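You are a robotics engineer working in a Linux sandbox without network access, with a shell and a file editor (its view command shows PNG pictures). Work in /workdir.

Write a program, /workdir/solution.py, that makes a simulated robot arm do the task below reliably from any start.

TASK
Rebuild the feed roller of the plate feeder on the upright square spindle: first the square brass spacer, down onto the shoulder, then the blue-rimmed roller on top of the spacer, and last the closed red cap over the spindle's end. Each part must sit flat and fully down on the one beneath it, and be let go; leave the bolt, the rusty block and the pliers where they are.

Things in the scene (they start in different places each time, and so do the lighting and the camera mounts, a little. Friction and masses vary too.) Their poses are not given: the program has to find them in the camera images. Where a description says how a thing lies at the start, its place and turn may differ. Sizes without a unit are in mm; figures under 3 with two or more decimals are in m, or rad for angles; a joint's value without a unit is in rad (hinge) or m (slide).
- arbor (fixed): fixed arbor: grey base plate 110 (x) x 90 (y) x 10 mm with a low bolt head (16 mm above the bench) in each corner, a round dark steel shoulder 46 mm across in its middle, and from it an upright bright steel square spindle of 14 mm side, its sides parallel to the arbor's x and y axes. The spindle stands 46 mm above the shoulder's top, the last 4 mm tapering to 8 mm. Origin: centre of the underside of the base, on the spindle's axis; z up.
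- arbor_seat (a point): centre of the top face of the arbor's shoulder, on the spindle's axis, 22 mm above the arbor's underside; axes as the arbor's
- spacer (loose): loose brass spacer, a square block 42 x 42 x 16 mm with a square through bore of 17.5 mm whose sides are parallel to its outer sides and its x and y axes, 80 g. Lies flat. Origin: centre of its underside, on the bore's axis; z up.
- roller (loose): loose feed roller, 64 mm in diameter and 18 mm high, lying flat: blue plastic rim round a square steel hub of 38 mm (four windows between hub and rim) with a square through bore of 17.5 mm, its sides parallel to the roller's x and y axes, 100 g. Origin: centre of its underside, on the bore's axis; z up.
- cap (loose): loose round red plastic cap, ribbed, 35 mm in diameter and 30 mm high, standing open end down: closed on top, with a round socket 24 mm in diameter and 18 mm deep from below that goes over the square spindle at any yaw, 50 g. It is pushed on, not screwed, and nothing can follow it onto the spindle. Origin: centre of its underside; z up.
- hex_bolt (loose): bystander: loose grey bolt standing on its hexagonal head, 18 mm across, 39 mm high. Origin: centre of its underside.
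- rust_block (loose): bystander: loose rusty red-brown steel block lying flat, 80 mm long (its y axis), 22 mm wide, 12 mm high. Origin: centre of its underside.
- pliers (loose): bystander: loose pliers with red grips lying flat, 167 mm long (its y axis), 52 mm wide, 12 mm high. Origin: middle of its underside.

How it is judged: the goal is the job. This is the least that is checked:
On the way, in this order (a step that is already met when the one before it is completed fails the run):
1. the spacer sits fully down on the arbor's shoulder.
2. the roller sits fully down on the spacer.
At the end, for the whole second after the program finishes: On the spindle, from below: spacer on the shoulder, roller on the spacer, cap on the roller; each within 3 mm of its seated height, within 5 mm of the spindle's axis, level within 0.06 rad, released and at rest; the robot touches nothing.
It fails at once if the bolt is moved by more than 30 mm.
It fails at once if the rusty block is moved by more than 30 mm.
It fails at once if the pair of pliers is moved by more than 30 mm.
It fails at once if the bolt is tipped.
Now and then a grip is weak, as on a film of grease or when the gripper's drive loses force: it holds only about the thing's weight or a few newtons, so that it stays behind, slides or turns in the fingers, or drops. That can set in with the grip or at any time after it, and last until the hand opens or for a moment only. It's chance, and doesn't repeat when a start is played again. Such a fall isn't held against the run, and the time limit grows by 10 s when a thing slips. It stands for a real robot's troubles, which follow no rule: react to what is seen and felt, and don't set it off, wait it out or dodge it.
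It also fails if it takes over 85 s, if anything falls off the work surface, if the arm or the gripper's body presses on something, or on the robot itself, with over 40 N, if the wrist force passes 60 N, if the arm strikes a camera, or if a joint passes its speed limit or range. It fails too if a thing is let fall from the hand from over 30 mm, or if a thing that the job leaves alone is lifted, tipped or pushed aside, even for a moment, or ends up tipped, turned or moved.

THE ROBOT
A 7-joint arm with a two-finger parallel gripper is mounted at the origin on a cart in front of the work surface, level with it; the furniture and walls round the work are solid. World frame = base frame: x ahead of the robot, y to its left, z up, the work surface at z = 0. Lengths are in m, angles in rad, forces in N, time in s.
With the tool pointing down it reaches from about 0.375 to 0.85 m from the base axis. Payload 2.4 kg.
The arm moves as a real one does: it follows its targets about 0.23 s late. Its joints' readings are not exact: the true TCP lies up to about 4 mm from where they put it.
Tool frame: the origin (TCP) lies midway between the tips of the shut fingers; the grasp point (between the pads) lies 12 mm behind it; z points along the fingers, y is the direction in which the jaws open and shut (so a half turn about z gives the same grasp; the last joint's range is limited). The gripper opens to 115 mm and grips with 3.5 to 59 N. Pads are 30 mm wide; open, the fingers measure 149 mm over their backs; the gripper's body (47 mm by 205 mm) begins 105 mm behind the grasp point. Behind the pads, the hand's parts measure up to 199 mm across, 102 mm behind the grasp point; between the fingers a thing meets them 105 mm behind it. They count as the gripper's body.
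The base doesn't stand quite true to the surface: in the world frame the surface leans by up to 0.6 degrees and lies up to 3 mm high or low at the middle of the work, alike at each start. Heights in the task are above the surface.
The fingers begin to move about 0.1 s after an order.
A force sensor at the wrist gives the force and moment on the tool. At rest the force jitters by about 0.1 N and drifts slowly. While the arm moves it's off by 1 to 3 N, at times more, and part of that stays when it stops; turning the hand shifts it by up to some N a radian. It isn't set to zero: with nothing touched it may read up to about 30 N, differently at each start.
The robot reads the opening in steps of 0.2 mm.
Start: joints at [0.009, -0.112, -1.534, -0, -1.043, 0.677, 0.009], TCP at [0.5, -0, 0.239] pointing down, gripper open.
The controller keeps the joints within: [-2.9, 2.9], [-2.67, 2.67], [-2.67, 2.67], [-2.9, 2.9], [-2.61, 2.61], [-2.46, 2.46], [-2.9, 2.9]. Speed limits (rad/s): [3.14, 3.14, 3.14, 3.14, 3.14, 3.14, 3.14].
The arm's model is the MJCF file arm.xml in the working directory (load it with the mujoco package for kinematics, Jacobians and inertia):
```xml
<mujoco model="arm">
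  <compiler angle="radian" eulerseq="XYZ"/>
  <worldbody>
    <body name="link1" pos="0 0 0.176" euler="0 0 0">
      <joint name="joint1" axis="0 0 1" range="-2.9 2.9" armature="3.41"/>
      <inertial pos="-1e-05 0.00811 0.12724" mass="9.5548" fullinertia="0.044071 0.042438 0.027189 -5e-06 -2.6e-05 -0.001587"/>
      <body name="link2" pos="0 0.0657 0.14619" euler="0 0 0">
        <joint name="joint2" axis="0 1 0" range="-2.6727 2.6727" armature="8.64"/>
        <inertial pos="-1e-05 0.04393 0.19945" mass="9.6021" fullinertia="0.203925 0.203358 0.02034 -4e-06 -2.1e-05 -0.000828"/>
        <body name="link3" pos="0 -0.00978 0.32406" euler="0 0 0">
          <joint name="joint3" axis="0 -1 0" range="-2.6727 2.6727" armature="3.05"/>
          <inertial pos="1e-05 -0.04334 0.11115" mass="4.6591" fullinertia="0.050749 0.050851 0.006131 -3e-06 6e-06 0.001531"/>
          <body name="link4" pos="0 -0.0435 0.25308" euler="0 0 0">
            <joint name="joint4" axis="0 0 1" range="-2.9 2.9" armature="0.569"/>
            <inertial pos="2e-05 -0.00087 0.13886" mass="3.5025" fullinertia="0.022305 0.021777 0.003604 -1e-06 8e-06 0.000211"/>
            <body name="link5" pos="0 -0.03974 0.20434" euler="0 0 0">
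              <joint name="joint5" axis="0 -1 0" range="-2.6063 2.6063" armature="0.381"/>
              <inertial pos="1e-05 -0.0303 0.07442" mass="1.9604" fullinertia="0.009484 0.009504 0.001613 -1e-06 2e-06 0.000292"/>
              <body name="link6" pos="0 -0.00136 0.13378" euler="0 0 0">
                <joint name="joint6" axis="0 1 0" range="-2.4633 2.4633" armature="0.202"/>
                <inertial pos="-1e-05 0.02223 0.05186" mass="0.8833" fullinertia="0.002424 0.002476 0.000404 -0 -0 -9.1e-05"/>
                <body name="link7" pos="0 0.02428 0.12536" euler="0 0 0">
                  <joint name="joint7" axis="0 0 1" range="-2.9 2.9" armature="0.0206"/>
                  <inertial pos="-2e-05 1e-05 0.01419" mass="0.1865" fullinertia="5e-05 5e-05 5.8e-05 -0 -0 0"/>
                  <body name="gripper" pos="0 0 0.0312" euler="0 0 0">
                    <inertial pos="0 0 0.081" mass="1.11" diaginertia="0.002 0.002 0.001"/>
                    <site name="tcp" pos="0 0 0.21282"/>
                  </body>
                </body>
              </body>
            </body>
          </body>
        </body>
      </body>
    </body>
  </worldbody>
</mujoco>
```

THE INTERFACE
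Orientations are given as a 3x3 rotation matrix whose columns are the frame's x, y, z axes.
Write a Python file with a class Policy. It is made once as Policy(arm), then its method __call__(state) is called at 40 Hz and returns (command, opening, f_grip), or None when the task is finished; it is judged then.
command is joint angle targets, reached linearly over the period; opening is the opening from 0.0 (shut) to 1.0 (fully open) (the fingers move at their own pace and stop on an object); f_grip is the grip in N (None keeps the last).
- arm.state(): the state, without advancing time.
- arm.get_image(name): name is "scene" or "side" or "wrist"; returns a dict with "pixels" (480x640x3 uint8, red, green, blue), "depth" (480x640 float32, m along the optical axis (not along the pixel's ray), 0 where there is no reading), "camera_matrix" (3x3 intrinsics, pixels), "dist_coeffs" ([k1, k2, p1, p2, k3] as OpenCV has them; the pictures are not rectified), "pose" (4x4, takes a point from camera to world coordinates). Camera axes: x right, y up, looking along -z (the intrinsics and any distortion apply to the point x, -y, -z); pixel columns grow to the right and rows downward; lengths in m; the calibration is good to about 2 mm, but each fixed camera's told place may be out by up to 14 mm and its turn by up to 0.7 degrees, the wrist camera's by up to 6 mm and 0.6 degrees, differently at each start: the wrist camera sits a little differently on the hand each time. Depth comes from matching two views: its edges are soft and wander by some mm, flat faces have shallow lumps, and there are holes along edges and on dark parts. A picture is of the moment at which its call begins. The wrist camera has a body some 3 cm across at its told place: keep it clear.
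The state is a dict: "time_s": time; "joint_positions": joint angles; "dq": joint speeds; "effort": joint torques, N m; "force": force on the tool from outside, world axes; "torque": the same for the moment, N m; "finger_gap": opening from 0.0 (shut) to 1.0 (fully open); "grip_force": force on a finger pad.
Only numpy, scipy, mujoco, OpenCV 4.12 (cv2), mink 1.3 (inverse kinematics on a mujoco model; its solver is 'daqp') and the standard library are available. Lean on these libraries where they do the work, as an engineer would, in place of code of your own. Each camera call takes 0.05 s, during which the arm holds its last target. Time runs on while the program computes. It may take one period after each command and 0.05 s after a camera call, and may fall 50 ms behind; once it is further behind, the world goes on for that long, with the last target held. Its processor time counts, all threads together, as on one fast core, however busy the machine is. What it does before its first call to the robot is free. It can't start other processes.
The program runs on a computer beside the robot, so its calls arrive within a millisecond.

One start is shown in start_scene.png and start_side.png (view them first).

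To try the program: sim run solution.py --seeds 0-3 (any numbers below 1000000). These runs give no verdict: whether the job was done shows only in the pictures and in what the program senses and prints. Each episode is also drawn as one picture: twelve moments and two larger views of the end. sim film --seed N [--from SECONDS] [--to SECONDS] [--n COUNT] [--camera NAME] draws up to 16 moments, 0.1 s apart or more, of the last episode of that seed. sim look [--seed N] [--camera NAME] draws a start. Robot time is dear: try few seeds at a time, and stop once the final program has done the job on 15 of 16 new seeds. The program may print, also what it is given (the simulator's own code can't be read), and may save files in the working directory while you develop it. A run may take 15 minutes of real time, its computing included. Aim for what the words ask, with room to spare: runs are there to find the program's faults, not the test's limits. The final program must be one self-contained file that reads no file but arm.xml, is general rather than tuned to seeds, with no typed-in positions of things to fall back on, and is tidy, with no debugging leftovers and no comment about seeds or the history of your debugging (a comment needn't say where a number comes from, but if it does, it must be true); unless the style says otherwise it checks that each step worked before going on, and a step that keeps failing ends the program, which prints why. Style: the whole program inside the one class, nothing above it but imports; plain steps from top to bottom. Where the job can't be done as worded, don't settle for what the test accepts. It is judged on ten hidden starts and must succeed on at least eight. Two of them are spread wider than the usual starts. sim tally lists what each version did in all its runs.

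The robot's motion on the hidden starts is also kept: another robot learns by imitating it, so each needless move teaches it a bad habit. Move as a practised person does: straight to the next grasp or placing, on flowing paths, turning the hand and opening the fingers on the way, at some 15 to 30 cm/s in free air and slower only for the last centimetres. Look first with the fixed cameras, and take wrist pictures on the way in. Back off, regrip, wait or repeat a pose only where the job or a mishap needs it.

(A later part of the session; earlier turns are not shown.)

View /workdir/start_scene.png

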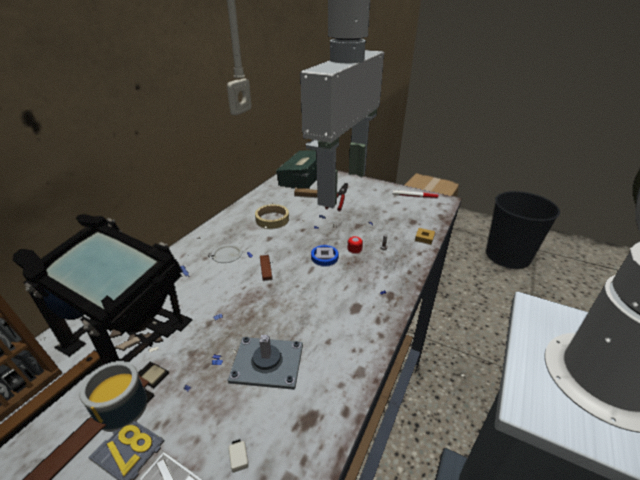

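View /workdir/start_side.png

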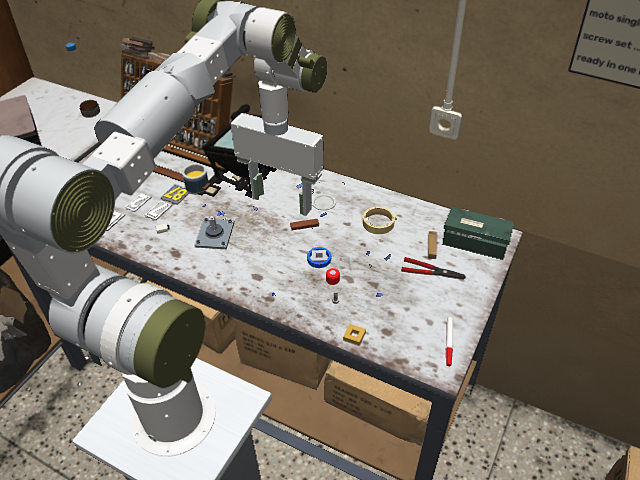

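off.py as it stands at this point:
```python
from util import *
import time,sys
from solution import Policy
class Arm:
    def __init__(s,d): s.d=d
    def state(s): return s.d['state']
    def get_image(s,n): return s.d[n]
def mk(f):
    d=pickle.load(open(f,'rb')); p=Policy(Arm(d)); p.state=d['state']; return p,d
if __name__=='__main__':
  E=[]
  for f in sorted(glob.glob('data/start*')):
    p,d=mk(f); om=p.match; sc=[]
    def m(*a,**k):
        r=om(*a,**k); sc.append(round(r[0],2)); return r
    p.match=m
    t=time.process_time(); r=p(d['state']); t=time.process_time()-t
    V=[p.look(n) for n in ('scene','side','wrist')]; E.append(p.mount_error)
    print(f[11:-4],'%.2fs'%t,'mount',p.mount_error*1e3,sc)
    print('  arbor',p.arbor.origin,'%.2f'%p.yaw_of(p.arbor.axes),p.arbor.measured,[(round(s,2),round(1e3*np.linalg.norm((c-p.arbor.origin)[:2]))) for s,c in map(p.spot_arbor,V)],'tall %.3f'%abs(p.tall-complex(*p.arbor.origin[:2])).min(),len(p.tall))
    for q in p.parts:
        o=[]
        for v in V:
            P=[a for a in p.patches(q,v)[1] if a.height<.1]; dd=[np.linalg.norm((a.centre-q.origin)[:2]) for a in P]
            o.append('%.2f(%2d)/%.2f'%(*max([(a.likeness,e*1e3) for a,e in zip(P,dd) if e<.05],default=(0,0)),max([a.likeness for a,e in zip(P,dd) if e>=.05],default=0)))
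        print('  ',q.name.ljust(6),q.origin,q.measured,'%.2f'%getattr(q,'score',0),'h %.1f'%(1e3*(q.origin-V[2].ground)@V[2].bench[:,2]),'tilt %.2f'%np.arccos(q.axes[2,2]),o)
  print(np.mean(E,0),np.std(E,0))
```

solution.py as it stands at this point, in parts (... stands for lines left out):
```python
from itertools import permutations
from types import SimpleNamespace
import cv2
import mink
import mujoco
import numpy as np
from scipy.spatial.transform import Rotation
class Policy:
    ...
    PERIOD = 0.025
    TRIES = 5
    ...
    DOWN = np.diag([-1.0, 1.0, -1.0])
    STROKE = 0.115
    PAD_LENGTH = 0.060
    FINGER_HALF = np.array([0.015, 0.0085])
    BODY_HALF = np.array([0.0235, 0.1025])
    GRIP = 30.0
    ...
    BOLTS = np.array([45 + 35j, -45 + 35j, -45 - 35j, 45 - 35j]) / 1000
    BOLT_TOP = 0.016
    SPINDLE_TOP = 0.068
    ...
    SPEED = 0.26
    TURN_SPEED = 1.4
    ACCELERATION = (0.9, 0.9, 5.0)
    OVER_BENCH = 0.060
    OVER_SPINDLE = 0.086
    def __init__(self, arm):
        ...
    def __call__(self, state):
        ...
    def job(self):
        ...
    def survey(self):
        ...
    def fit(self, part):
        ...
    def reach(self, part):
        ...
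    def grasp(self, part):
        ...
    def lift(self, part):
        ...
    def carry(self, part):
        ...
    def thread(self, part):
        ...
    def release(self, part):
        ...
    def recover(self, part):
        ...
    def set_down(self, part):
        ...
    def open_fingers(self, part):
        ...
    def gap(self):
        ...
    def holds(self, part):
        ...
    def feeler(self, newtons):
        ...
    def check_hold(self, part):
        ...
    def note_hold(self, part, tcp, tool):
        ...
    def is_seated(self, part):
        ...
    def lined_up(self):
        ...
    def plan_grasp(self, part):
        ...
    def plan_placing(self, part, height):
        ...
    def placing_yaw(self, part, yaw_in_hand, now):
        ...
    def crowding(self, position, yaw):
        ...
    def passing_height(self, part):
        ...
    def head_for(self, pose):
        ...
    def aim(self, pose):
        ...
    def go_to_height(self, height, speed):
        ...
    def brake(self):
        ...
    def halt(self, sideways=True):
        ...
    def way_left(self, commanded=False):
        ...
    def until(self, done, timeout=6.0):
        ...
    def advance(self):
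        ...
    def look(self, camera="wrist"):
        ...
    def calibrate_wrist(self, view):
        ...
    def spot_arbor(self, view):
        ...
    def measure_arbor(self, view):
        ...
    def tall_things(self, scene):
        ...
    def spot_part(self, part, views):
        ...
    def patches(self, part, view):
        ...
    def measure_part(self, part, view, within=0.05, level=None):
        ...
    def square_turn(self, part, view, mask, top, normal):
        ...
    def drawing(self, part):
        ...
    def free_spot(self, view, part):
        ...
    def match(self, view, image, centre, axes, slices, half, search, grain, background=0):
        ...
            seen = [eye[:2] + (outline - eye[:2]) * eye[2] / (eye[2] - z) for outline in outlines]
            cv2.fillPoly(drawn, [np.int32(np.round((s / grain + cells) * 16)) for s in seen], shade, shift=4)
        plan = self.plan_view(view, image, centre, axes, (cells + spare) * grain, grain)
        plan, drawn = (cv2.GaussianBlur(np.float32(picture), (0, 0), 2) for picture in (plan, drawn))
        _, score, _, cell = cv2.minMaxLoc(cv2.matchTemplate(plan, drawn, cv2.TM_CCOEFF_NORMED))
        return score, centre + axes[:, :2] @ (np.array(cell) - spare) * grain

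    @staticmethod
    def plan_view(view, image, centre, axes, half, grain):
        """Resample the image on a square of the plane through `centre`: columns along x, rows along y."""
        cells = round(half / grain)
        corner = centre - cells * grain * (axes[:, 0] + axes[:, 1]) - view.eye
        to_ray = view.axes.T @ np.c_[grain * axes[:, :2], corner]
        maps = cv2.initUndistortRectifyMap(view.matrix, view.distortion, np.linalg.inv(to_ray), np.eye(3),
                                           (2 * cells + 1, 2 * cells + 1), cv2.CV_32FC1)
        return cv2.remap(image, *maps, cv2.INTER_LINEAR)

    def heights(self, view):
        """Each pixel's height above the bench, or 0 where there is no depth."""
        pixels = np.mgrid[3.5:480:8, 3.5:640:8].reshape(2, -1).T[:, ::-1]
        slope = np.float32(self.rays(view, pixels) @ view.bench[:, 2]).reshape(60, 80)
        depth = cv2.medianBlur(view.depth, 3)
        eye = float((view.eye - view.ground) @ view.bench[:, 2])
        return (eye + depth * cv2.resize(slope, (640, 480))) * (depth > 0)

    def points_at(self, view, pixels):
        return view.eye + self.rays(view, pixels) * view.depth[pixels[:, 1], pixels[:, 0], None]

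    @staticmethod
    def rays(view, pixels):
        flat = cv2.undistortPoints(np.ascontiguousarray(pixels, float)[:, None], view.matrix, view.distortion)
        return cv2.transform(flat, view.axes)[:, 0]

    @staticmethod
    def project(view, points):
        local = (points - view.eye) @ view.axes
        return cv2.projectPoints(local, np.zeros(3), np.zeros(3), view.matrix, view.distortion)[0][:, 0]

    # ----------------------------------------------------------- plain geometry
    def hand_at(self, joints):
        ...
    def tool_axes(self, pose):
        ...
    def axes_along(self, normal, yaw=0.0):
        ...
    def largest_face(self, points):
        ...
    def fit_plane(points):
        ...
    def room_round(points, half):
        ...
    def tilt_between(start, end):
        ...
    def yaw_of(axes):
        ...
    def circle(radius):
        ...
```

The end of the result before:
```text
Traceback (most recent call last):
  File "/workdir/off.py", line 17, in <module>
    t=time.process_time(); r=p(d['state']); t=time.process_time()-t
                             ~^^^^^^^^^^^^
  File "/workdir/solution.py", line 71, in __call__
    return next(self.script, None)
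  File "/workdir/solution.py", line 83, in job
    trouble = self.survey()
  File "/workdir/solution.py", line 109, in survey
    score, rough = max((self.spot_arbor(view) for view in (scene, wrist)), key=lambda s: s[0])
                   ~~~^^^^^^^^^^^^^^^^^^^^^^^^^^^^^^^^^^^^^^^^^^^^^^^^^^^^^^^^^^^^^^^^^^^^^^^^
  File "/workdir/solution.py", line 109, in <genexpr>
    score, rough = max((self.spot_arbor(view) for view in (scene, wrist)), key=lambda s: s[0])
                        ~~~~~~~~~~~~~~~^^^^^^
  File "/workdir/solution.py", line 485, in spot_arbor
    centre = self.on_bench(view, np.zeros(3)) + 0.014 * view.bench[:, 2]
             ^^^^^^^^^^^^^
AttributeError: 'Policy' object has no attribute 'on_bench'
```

```bash
cd /workdir; cat > ed.py <<'E'
def rep(*pairs,f='solution.py'):
    s=open(f).read()
    for a,b in zip(pairs[::2],pairs[1::2]):
        assert s.count(a)==1,(s.count(a),a)
        s=s.replace(a,b)
    open(f,'w').write(s)
E
python - <<'E'
from ed import rep
rep('''    def points_at(self''','''    @staticmethod
    def on_bench(view, point):
        up = view.bench[:, 2]
        return point - up * ((point - view.ground) @ up)

    def points_at(self''')
E
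python off.py
```

```text
-0.385081 0.19s mount [ 4.      0.5    -6.3378] [0.76, 0.88, 0.94, 0.93, 0.92, 0.39, 0.42, 0.37, 0.37, 0.99, 0.85, 0.98]
  arbor [0.5464 0.221  0.0031] -0.20 True [(0.5, 13), (0.42, 14), (0.54, 2)] tall 0.127 240
   spacer [0.5616 0.0217 0.001 ] True 0.99 h -0.4 tilt 0.01 ['0.80( 6)/0.62', '0.86(13)/0.70', '0.84( 0)/0.09']
   roller [ 0.45   -0.2466 -0.0008] True 0.85 h -1.0 tilt 0.01 ['0.78(14)/0.05', '0.91(18)/0.00', '0.93( 1)/0.07']
   cap    [ 0.6081 -0.1843 -0.0012] True 0.98 h -0.7 tilt 0.01 ['0.74( 8)/0.00', '0.85(16)/0.41', '0.89( 0)/0.31']
-0.385435 0.10s mount [ 0.5     5.     -6.7359] [0.86, 0.93, 0.94, 0.96, 0.97, 0.74, 0.5, 0.38, 0.3, 0.98, 0.9, 0.98]
  arbor [0.5925 0.2132 0.0026] -0.56 True [(0.49, 13), (0.45, 7), (0.57, 1)] tall 0.086 250
   spacer [ 0.5659 -0.1448 -0.0025] True 0.98 h -0.2 tilt 0.02 ['0.85(10)/0.57', '0.87( 5)/0.67', '0.83( 1)/0.28']
   roller [ 0.4285 -0.176  -0.0023] True 0.90 h -1.6 tilt 0.02 ['0.82( 8)/0.06', '0.91( 2)/0.00', '0.95( 0)/0.07']
   cap    [ 0.5655 -0.3242 -0.0048] True 0.98 h 0.1 tilt 0.02 ['0.50(31)/0.00', '0.81( 7)/0.43', '0.88( 1)/0.12']
-0.387679 0.09s mount [ 4.5    -1.5    -3.2261] [0.66, 0.87, 0.87, 0.93, 0.92, 0.55, 0.44, 0.82, 0.6, 0.98, 0.88, 0.99]
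  arbor [0.4458 0.1108 0.0014] 0.42 True [(0.58, 5), (0.46, 3), (0.27, 369)] tall 0.264 240
   spacer [ 0.5275 -0.0918 -0.0025] True 0.98 h -0.5 tilt 0.02 ['0.78( 9)/0.59', '0.87( 7)/0.71', '0.84( 0)/0.19']
   roller [ 0.513  -0.2634 -0.0059] True 0.88 h -1.4 tilt 0.02 ['0.78(16)/0.05', '0.92( 6)/0.64', '0.94( 0)/0.08']
   cap    [ 0.5531  0.0086 -0.0007] True 0.99 h -0.1 tilt 0.02 ['0.78( 5)/0.00', '0.87( 6)/0.40', '0.95( 0)/0.34']
-0.391790 0.09s mount [ 1.    -3.5   -4.943] [0.68, 0.9, 0.88, 0.89, 0.94, 0.39, 0.41, 0.39, 0.41, 0.99, 0.95, 0.97]
  arbor [0.4693 0.2457 0.0015] -0.30 True [(0.47, 13), (0.44, 18), (0.27, 115)] tall 0.194 251
   spacer [0.4268 0.0565 0.0001] True 0.99 h -0.3 tilt 0.01 ['0.83(10)/0.61', '0.86(10)/0.68', '0.85( 0)/0.23']
   roller [ 0.5445 -0.1138 -0.0009] True 0.95 h -0.3 tilt 0.01 ['0.83(12)/0.46', '0.91( 3)/0.57', '0.97( 0)/0.08']
   cap    [ 0.4992 -0.3181 -0.0015] True 0.97 h 0.2 tilt 0.08 ['0.78( 5)/0.66', '0.84( 6)/0.41', '0.87( 1)/0.37']
-0.393896 0.09s mount [ 2.5     1.5    -3.7101] [0.74, 0.89, 0.94, 0.95, 0.95, 0.79, 0.72, 0.43, 0.32, 0.99, 0.82, 0.98]
  arbor [0.5396 0.2063 0.0007] 0.33 True [(0.54, 6), (0.47, 24), (0.58, 2)] tall 0.138 244
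   spacer [ 0.6376 -0.0928 -0.0017] True 0.99 h -0.1 tilt 0.01 ['0.79( 6)/0.60', '0.86(18)/0.69', '0.84( 0)/0.31']
   roller [ 0.389  -0.3635 -0.003 ] True 0.82 h -1.6 tilt 0.01 ['0.72(13)/0.04', '0.87(20)/0.00', '0.93( 1)/0.08']
   cap    [ 0.5061  0.0038 -0.0001] True 0.98 h 0.1 tilt 0.01 ['0.78( 9)/0.00', '0.85(19)/0.21', '0.94( 0)/0.26']
-0.394021 0.10s mount [-3.5    -2.     -0.4519] [0.87, 0.86, 0.85, 0.92, 0.74, 0.93, 0.57, 0.38, 0.78, 0.99, 0.98, 0.96]
  arbor [0.5199 0.1692 0.0028] 2.87 True [(0.54, 3), (0.54, 20), (0.62, 1)] tall 0.170 234
   spacer [ 0.5349 -0.2198 -0.0013] True 0.99 h -0.2 tilt 0.01 ['0.77(10)/0.82', '0.84( 2)/0.66', '0.84( 0)/0.24']
   roller [ 0.538  -0.0319 -0.0002] True 0.98 h -0.9 tilt 0.01 ['0.82( 5)/0.05', '0.90( 9)/0.00', '0.99( 0)/0.08']
   cap    [ 0.4511 -0.3549 -0.002 ] True 0.96 h 0.0 tilt 0.11 ['0.72(15)/0.00', '0.80( 1)/0.40', '0.87( 1)/0.38']
-0.394254 0.09s mount [ 4.5    -1.     -2.3022] [0.75, 0.9, 0.85, 0.9, 0.42, 0.44, 0.48, 0.48, 0.49, 0.99, 0.97, 0.99]
  arbor [0.4118 0.1659 0.0033] 0.00 True [(0.52, 10), (0.49, 15), (0.25, 35)] tall 0.272 248
   spacer [ 0.5603 -0.2649 -0.0002] True 0.99 h -0.1 tilt 0.01 ['0.81( 8)/0.61', '0.85(24)/0.69', '0.85( 0)/0.35']
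   roller [ 0.499  -0.006   0.0008] True 0.97 h -1.0 tilt 0.01 ['0.83(15)/0.31', '0.88(15)/0.58', '0.98( 0)/0.07']
   cap    [ 0.549  -0.1058  0.0008] True 0.99 h -0.1 tilt 0.01 ['0.82( 9)/0.68', '0.83(22)/0.40', '0.92( 0)/0.28']
-0.399055 0.08s mount [-1.    -0.    -6.735] [0.79, 0.92, 0.94, 0.93, 0.5, 0.45, 0.68, 0.15, 0.19, 0.73, 0.98]
  arbor [0.4632 0.2955 0.0058] -0.40 True [(0.53, 12), (0.45, 11), (0.38, 5)] tall 0.197 250
   spacer [0.6039 0.4417 0.0071] False 0.00 h 0.0 tilt 0.00 ['0.88( 0)/0.82', '0.69(24)/0.86', '0.00( 0)/0.29']
   roller [ 0.4294 -0.3871 -0.0047] False 0.73 h -0.0 tilt 0.00 ['0.75( 4)/0.15', '0.88( 0)/0.00', '0.79( 6)/0.08']
   cap    [ 0.5323 -0.0503 -0.0005] True 0.98 h -0.3 tilt 0.02 ['0.77( 5)/0.00', '0.84(10)/0.40', '0.94( 0)/0.27']
-0.401529 0.09s mount [ 3.      3.5    -3.3712] [0.68, 0.86, 0.91, 0.94, 0.13, 0.63, 0.14, 0.15, 0.15, 0.97, 0.71, 0.98]
  arbor [0.578  0.2719 0.0029] 0.53 True [(0.52, 4), (0.35, 28), (0.58, 5)] tall 0.082 231
   spacer [ 0.4389 -0.1451 -0.0018] True 0.97 h -0.3 tilt 0.02 ['0.83(13)/0.61', '0.82(17)/0.69', '0.85( 0)/0.26']
   roller [ 0.5293 -0.391  -0.0054] False 0.71 h 0.0 tilt 0.00 ['0.72(21)/0.46', '0.89( 0)/0.56', '0.77(16)/0.04']
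   cap    [ 0.6549 -0.1456 -0.0035] True 0.98 h -0.2 tilt 0.02 ['0.78(11)/0.00', '0.82(13)/0.43', '0.90( 0)/0.16']
-0.403180 0.09s mount [ 1.5    -2.5    -3.4097] [0.81, 0.93, 0.94, 0.94, 0.93, 0.7, 0.77, 0.79, 0.43, 0.97, 0.88, 0.98]
  arbor [0.5875 0.1321 0.0002] 0.32 True [(0.55, 16), (0.49, 25), (0.62, 1)] tall 0.150 254
   spacer [ 0.5485 -0.1055 -0.0024] True 0.97 h -0.4 tilt 0.01 ['0.84( 6)/0.59', '0.85(19)/0.66', '0.83( 0)/0.23']
   roller [ 0.6534 -0.2525 -0.0036] True 0.88 h -0.4 tilt 0.01 ['0.72(17)/0.11', '0.88(21)/0.00', '0.95( 1)/0.08']
   cap    [ 0.5064 -0.2917 -0.0039] True 0.98 h -0.2 tilt 0.01 ['0.77( 3)/0.00', '0.83(17)/0.42', '0.88( 0)/0.25']
-0.405470 0.09s mount [4.     3.5    0.1166] [0.73, 0.9, 0.93, 0.93, 0.91, 0.48, 0.53, 0.99, 0.88, 0.98]
  arbor [0.5595 0.0757 0.0013] 2.71 True [(0.46, 5), (0.48, 21), (0.62, 1)] tall 0.204 242
   spacer [ 0.6409 -0.058  -0.0018] True 0.99 h -0.5 tilt 0.02 ['0.81( 5)/0.56', '0.87(19)/0.68', '0.84( 0)/0.32']
   roller [ 0.4554 -0.2863 -0.0047] True 0.88 h -0.9 tilt 0.02 ['0.78(11)/0.05', '0.88(15)/0.00', '0.93( 1)/0.08']
   cap    [ 0.4255 -0.1468 -0.0013] True 0.98 h 0.2 tilt 0.02 ['0.78( 2)/0.00', '0.79(16)/0.41', '0.87( 1)/0.34']
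-0.409074 0.09s mount [ 1.5     2.5    -3.5286] [0.69, 0.88, 0.89, 0.95, 0.94, 0.45, 0.31, 0.33, 0.38, 0.93, 0.86, 0.98]
  arbor [0.5442 0.2296 0.0052] 2.59 True [(0.51, 17), (0.4, 2), (0.53, 2)] tall 0.132 241
   spacer [0.4444 0.0676 0.0027] True 0.93 h -0.6 tilt 0.01 ['0.84( 9)/0.62', '0.88( 7)/0.67', '0.84( 0)/0.27']
   roller [ 0.4594 -0.3012 -0.0024] True 0.86 h -1.6 tilt 0.01 ['0.78(11)/0.49', '0.89(16)/0.17', '0.92( 0)/0.08']
   cap    [ 0.5789 -0.2312 -0.0001] True 0.98 h -0.2 tilt 0.01 ['0.77( 5)/0.00', '0.83(15)/0.40', '0.88( 0)/0.33']
-0.411280 0.09s mount [ 5.     -2.     -0.5207] [0.7, 0.95, 0.95, 0.96, 0.95, 0.71, 0.39, 0.36, 0.4, 0.99, 0.92, 0.98]
  arbor [0.5819 0.1864 0.0001] 2.56 True [(0.44, 12), (0.35, 470), (0.46, 3)] tall 0.109 257
   spacer [ 0.4039 -0.2481  0.0002] True 0.99 h -0.2 tilt 0.01 ['0.83( 0)/0.82', '0.84(12)/0.68', '0.86( 0)/0.34']
   roller [0.4328 0.0954 0.    ] True 0.92 h -0.9 tilt 0.08 ['0.89( 7)/0.41', '0.90( 2)/0.00', '0.96( 0)/0.07']
   cap    [ 0.5252 -0.2801 -0.0006] True 0.98 h -0.0 tilt 0.01 ['0.78( 0)/0.73', '0.82(14)/0.41', '0.89( 0)/0.36']
-0.411927 0.09s mount [-0.     -0.5     2.0607] [0.79, 0.84, 0.83, 0.89, 0.89, 0.74, 0.43, 0.64, 0.45, 0.99, 0.9, 0.99]
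  arbor [0.5172 0.1683 0.002 ] 2.63 True [(0.5, 9), (0.46, 18), (0.54, 3)] tall 0.178 247
   spacer [ 0.5138 -0.0504 -0.001 ] True 0.99 h -0.2 tilt 0.02 ['0.81( 5)/0.63', '0.86(12)/0.67', '0.84( 0)/0.20']
   roller [ 0.5089 -0.2382 -0.0044] True 0.90 h -1.2 tilt 0.02 ['0.76( 8)/0.05', '0.87(10)/0.00', '0.95( 0)/0.08']
   cap    [ 0.6028 -0.115  -0.0024] True 0.99 h -0.0 tilt 0.02 ['0.77( 3)/0.00', '0.85( 4)/0.40', '0.93( 0)/0.35']
-0.414372 0.10s mount [-2.5     0.5    -6.5925] [0.66, 0.87, 0.87, 0.88, 0.87, 0.35, 0.35, 0.35, 0.35, 0.98, 0.95, 0.98]
  arbor [0.6171 0.0429 0.0005] -0.18 True [(0.44, 14), (0.35, 18), (0.6, 1)] tall 0.214 228
   spacer [ 0.3874 -0.2531 -0.0005] True 0.98 h -0.4 tilt 0.01 ['0.83(17)/0.61', '0.86( 9)/0.67', '0.83( 0)/0.22']
   roller [ 0.4575  0.0075 -0.0001] True 0.95 h -1.2 tilt 0.01 ['0.83(12)/0.33', '0.90(11)/0.00', '0.97( 0)/0.07']
   cap    [ 0.6573 -0.2084 -0.0014] True 0.98 h -0.1 tilt 0.01 ['0.77(18)/0.14', '0.84( 6)/0.40', '0.89( 0)/0.27']
-0.416799 0.10s mount [ 4.     -1.     -6.8647] [0.77, 0.91, 0.91, 0.92, 0.33, 0.4, 0.58, 0.45, 0.32, 0.99, 0.97, 0.98]
  arbor [0.4187 0.1172 0.0026] -0.52 True [(0.57, 10), (0.46, 15), (0.29, 629)] tall 0.291 233
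   spacer [ 0.4105 -0.238  -0.0018] True 0.99 h -0.7 tilt 0.01 ['0.79(10)/0.62', '0.85(13)/0.67', '0.86( 0)/0.33']
   roller [ 0.5466  0.0171 -0.0005] True 0.97 h -1.3 tilt 0.01 ['0.83( 4)/0.06', '0.90(14)/0.64', '0.98( 0)/0.08']
   cap    [ 0.4872 -0.2792 -0.0022] True 0.98 h -0.3 tilt 0.01 ['0.71(11)/0.00', '0.83(17)/0.40', '0.88( 1)/0.24']
-0.419450 0.10s mount [ 3.5    -2.     -5.1637] [0.73, 0.92, 0.94, 0.9, 0.93, 0.46, 0.77, 0.24, 0.38, 0.99, 0.92, 0.97]
  arbor [0.5246 0.1366 0.0039] -0.59 True [(0.46, 15), (0.43, 9), (0.43, 5)] tall 0.184 265
   spacer [ 0.6075 -0.0461 -0.0006] True 0.99 h -0.4 tilt 0.02 ['0.82(12)/0.59', '0.86( 5)/0.69', '0.84( 0)/0.31']
   roller [0.4516 0.018  0.0007] True 0.92 h -1.4 tilt 0.02 ['0.81(11)/0.05', '0.90( 8)/0.60', '0.97( 0)/0.08']
   cap    [ 0.3872 -0.2799 -0.0032] True 0.97 h -0.2 tilt 0.06 ['0.77(13)/0.00', '0.86( 2)/0.41', '0.88( 0)/0.37']
-0.419925 0.09s mount [ 0.5    -0.5    -5.2761] [0.78, 0.92, 0.89, 0.92, 0.91, 0.58, 0.47, 0.42, 0.36, 0.98, 0.87, 0.98]
  arbor [0.5058 0.122  0.0021] -3.06 True [(0.54, 3), (0.49, 15), (0.48, 7)] tall 0.208 237
   spacer [ 0.5193 -0.2648 -0.0045] True 0.98 h -0.5 tilt 0.02 ['0.80( 9)/0.62', '0.84(18)/0.68', '0.85( 0)/0.28']
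   roller [ 0.595  -0.2124 -0.0052] True 0.87 h -1.4 tilt 0.02 ['0.80(11)/0.44', '0.85(17)/0.25', '0.95( 0)/0.08']
   cap    [ 0.5149 -0.0014 -0.0003] True 0.98 h -0.4 tilt 0.02 ['0.76( 4)/0.67', '0.83(16)/0.41', '0.94( 0)/0.36']
-0.419947 0.10s mount [ 1.5    -2.     -6.8724] [0.75, 0.9, 0.93, 0.94, 0.93, 0.78, 0.77, 0.38, 0.34, 0.99, 0.9, 0.98]
  arbor [0.5164 0.1137 0.0016] -0.16 True [(0.54, 8), (0.48, 4), (0.6, 2)] tall 0.205 224
   spacer [ 0.5562 -0.1397 -0.0027] True 0.99 h -0.4 tilt 0.02 ['0.79(13)/0.81', '0.85( 9)/0.68', '0.84( 0)/0.27']
   roller [ 0.5254 -0.2576 -0.0052] True 0.90 h -1.6 tilt 0.05 ['0.78(20)/0.16', '0.91(14)/0.23', '0.95( 0)/0.08']
   cap    [ 0.4862 -0.0435 -0.0006] True 0.98 h -0.2 tilt 0.02 ['0.80(12)/0.00', '0.86(13)/0.40', '0.94( 0)/0.38']
-0.420029 0.09s mount [ 1.      1.     -4.1804] [0.86, 0.89, 0.9, 0.9, 0.88, 0.37, 0.36, 0.39, 0.35, 0.99, 0.96, 0.97]
  arbor [0.5577 0.1443 0.0012] -0.34 True [(0.46, 10), (0.42, 15), (0.57, 2)] tall 0.154 254
   spacer [ 0.3669 -0.3845 -0.0019] True 0.99 h -0.6 tilt 0.01 ['0.79( 7)/0.59', '0.83( 9)/0.67', '0.87( 0)/0.26']
   roller [ 0.6276 -0.0906 -0.0029] True 0.96 h -1.2 tilt 0.01 ['0.81(13)/0.05', '0.90(13)/0.00', '0.95( 1)/0.08']
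   cap    [ 0.4714 -0.1126  0.0002] True 0.97 h 0.2 tilt 0.07 ['0.82( 8)/0.00', '0.85(13)/0.41', '0.92( 2)/0.37']
[ 0.0018 -0.     -0.0039] [0.0023 0.0022 0.0026]
```

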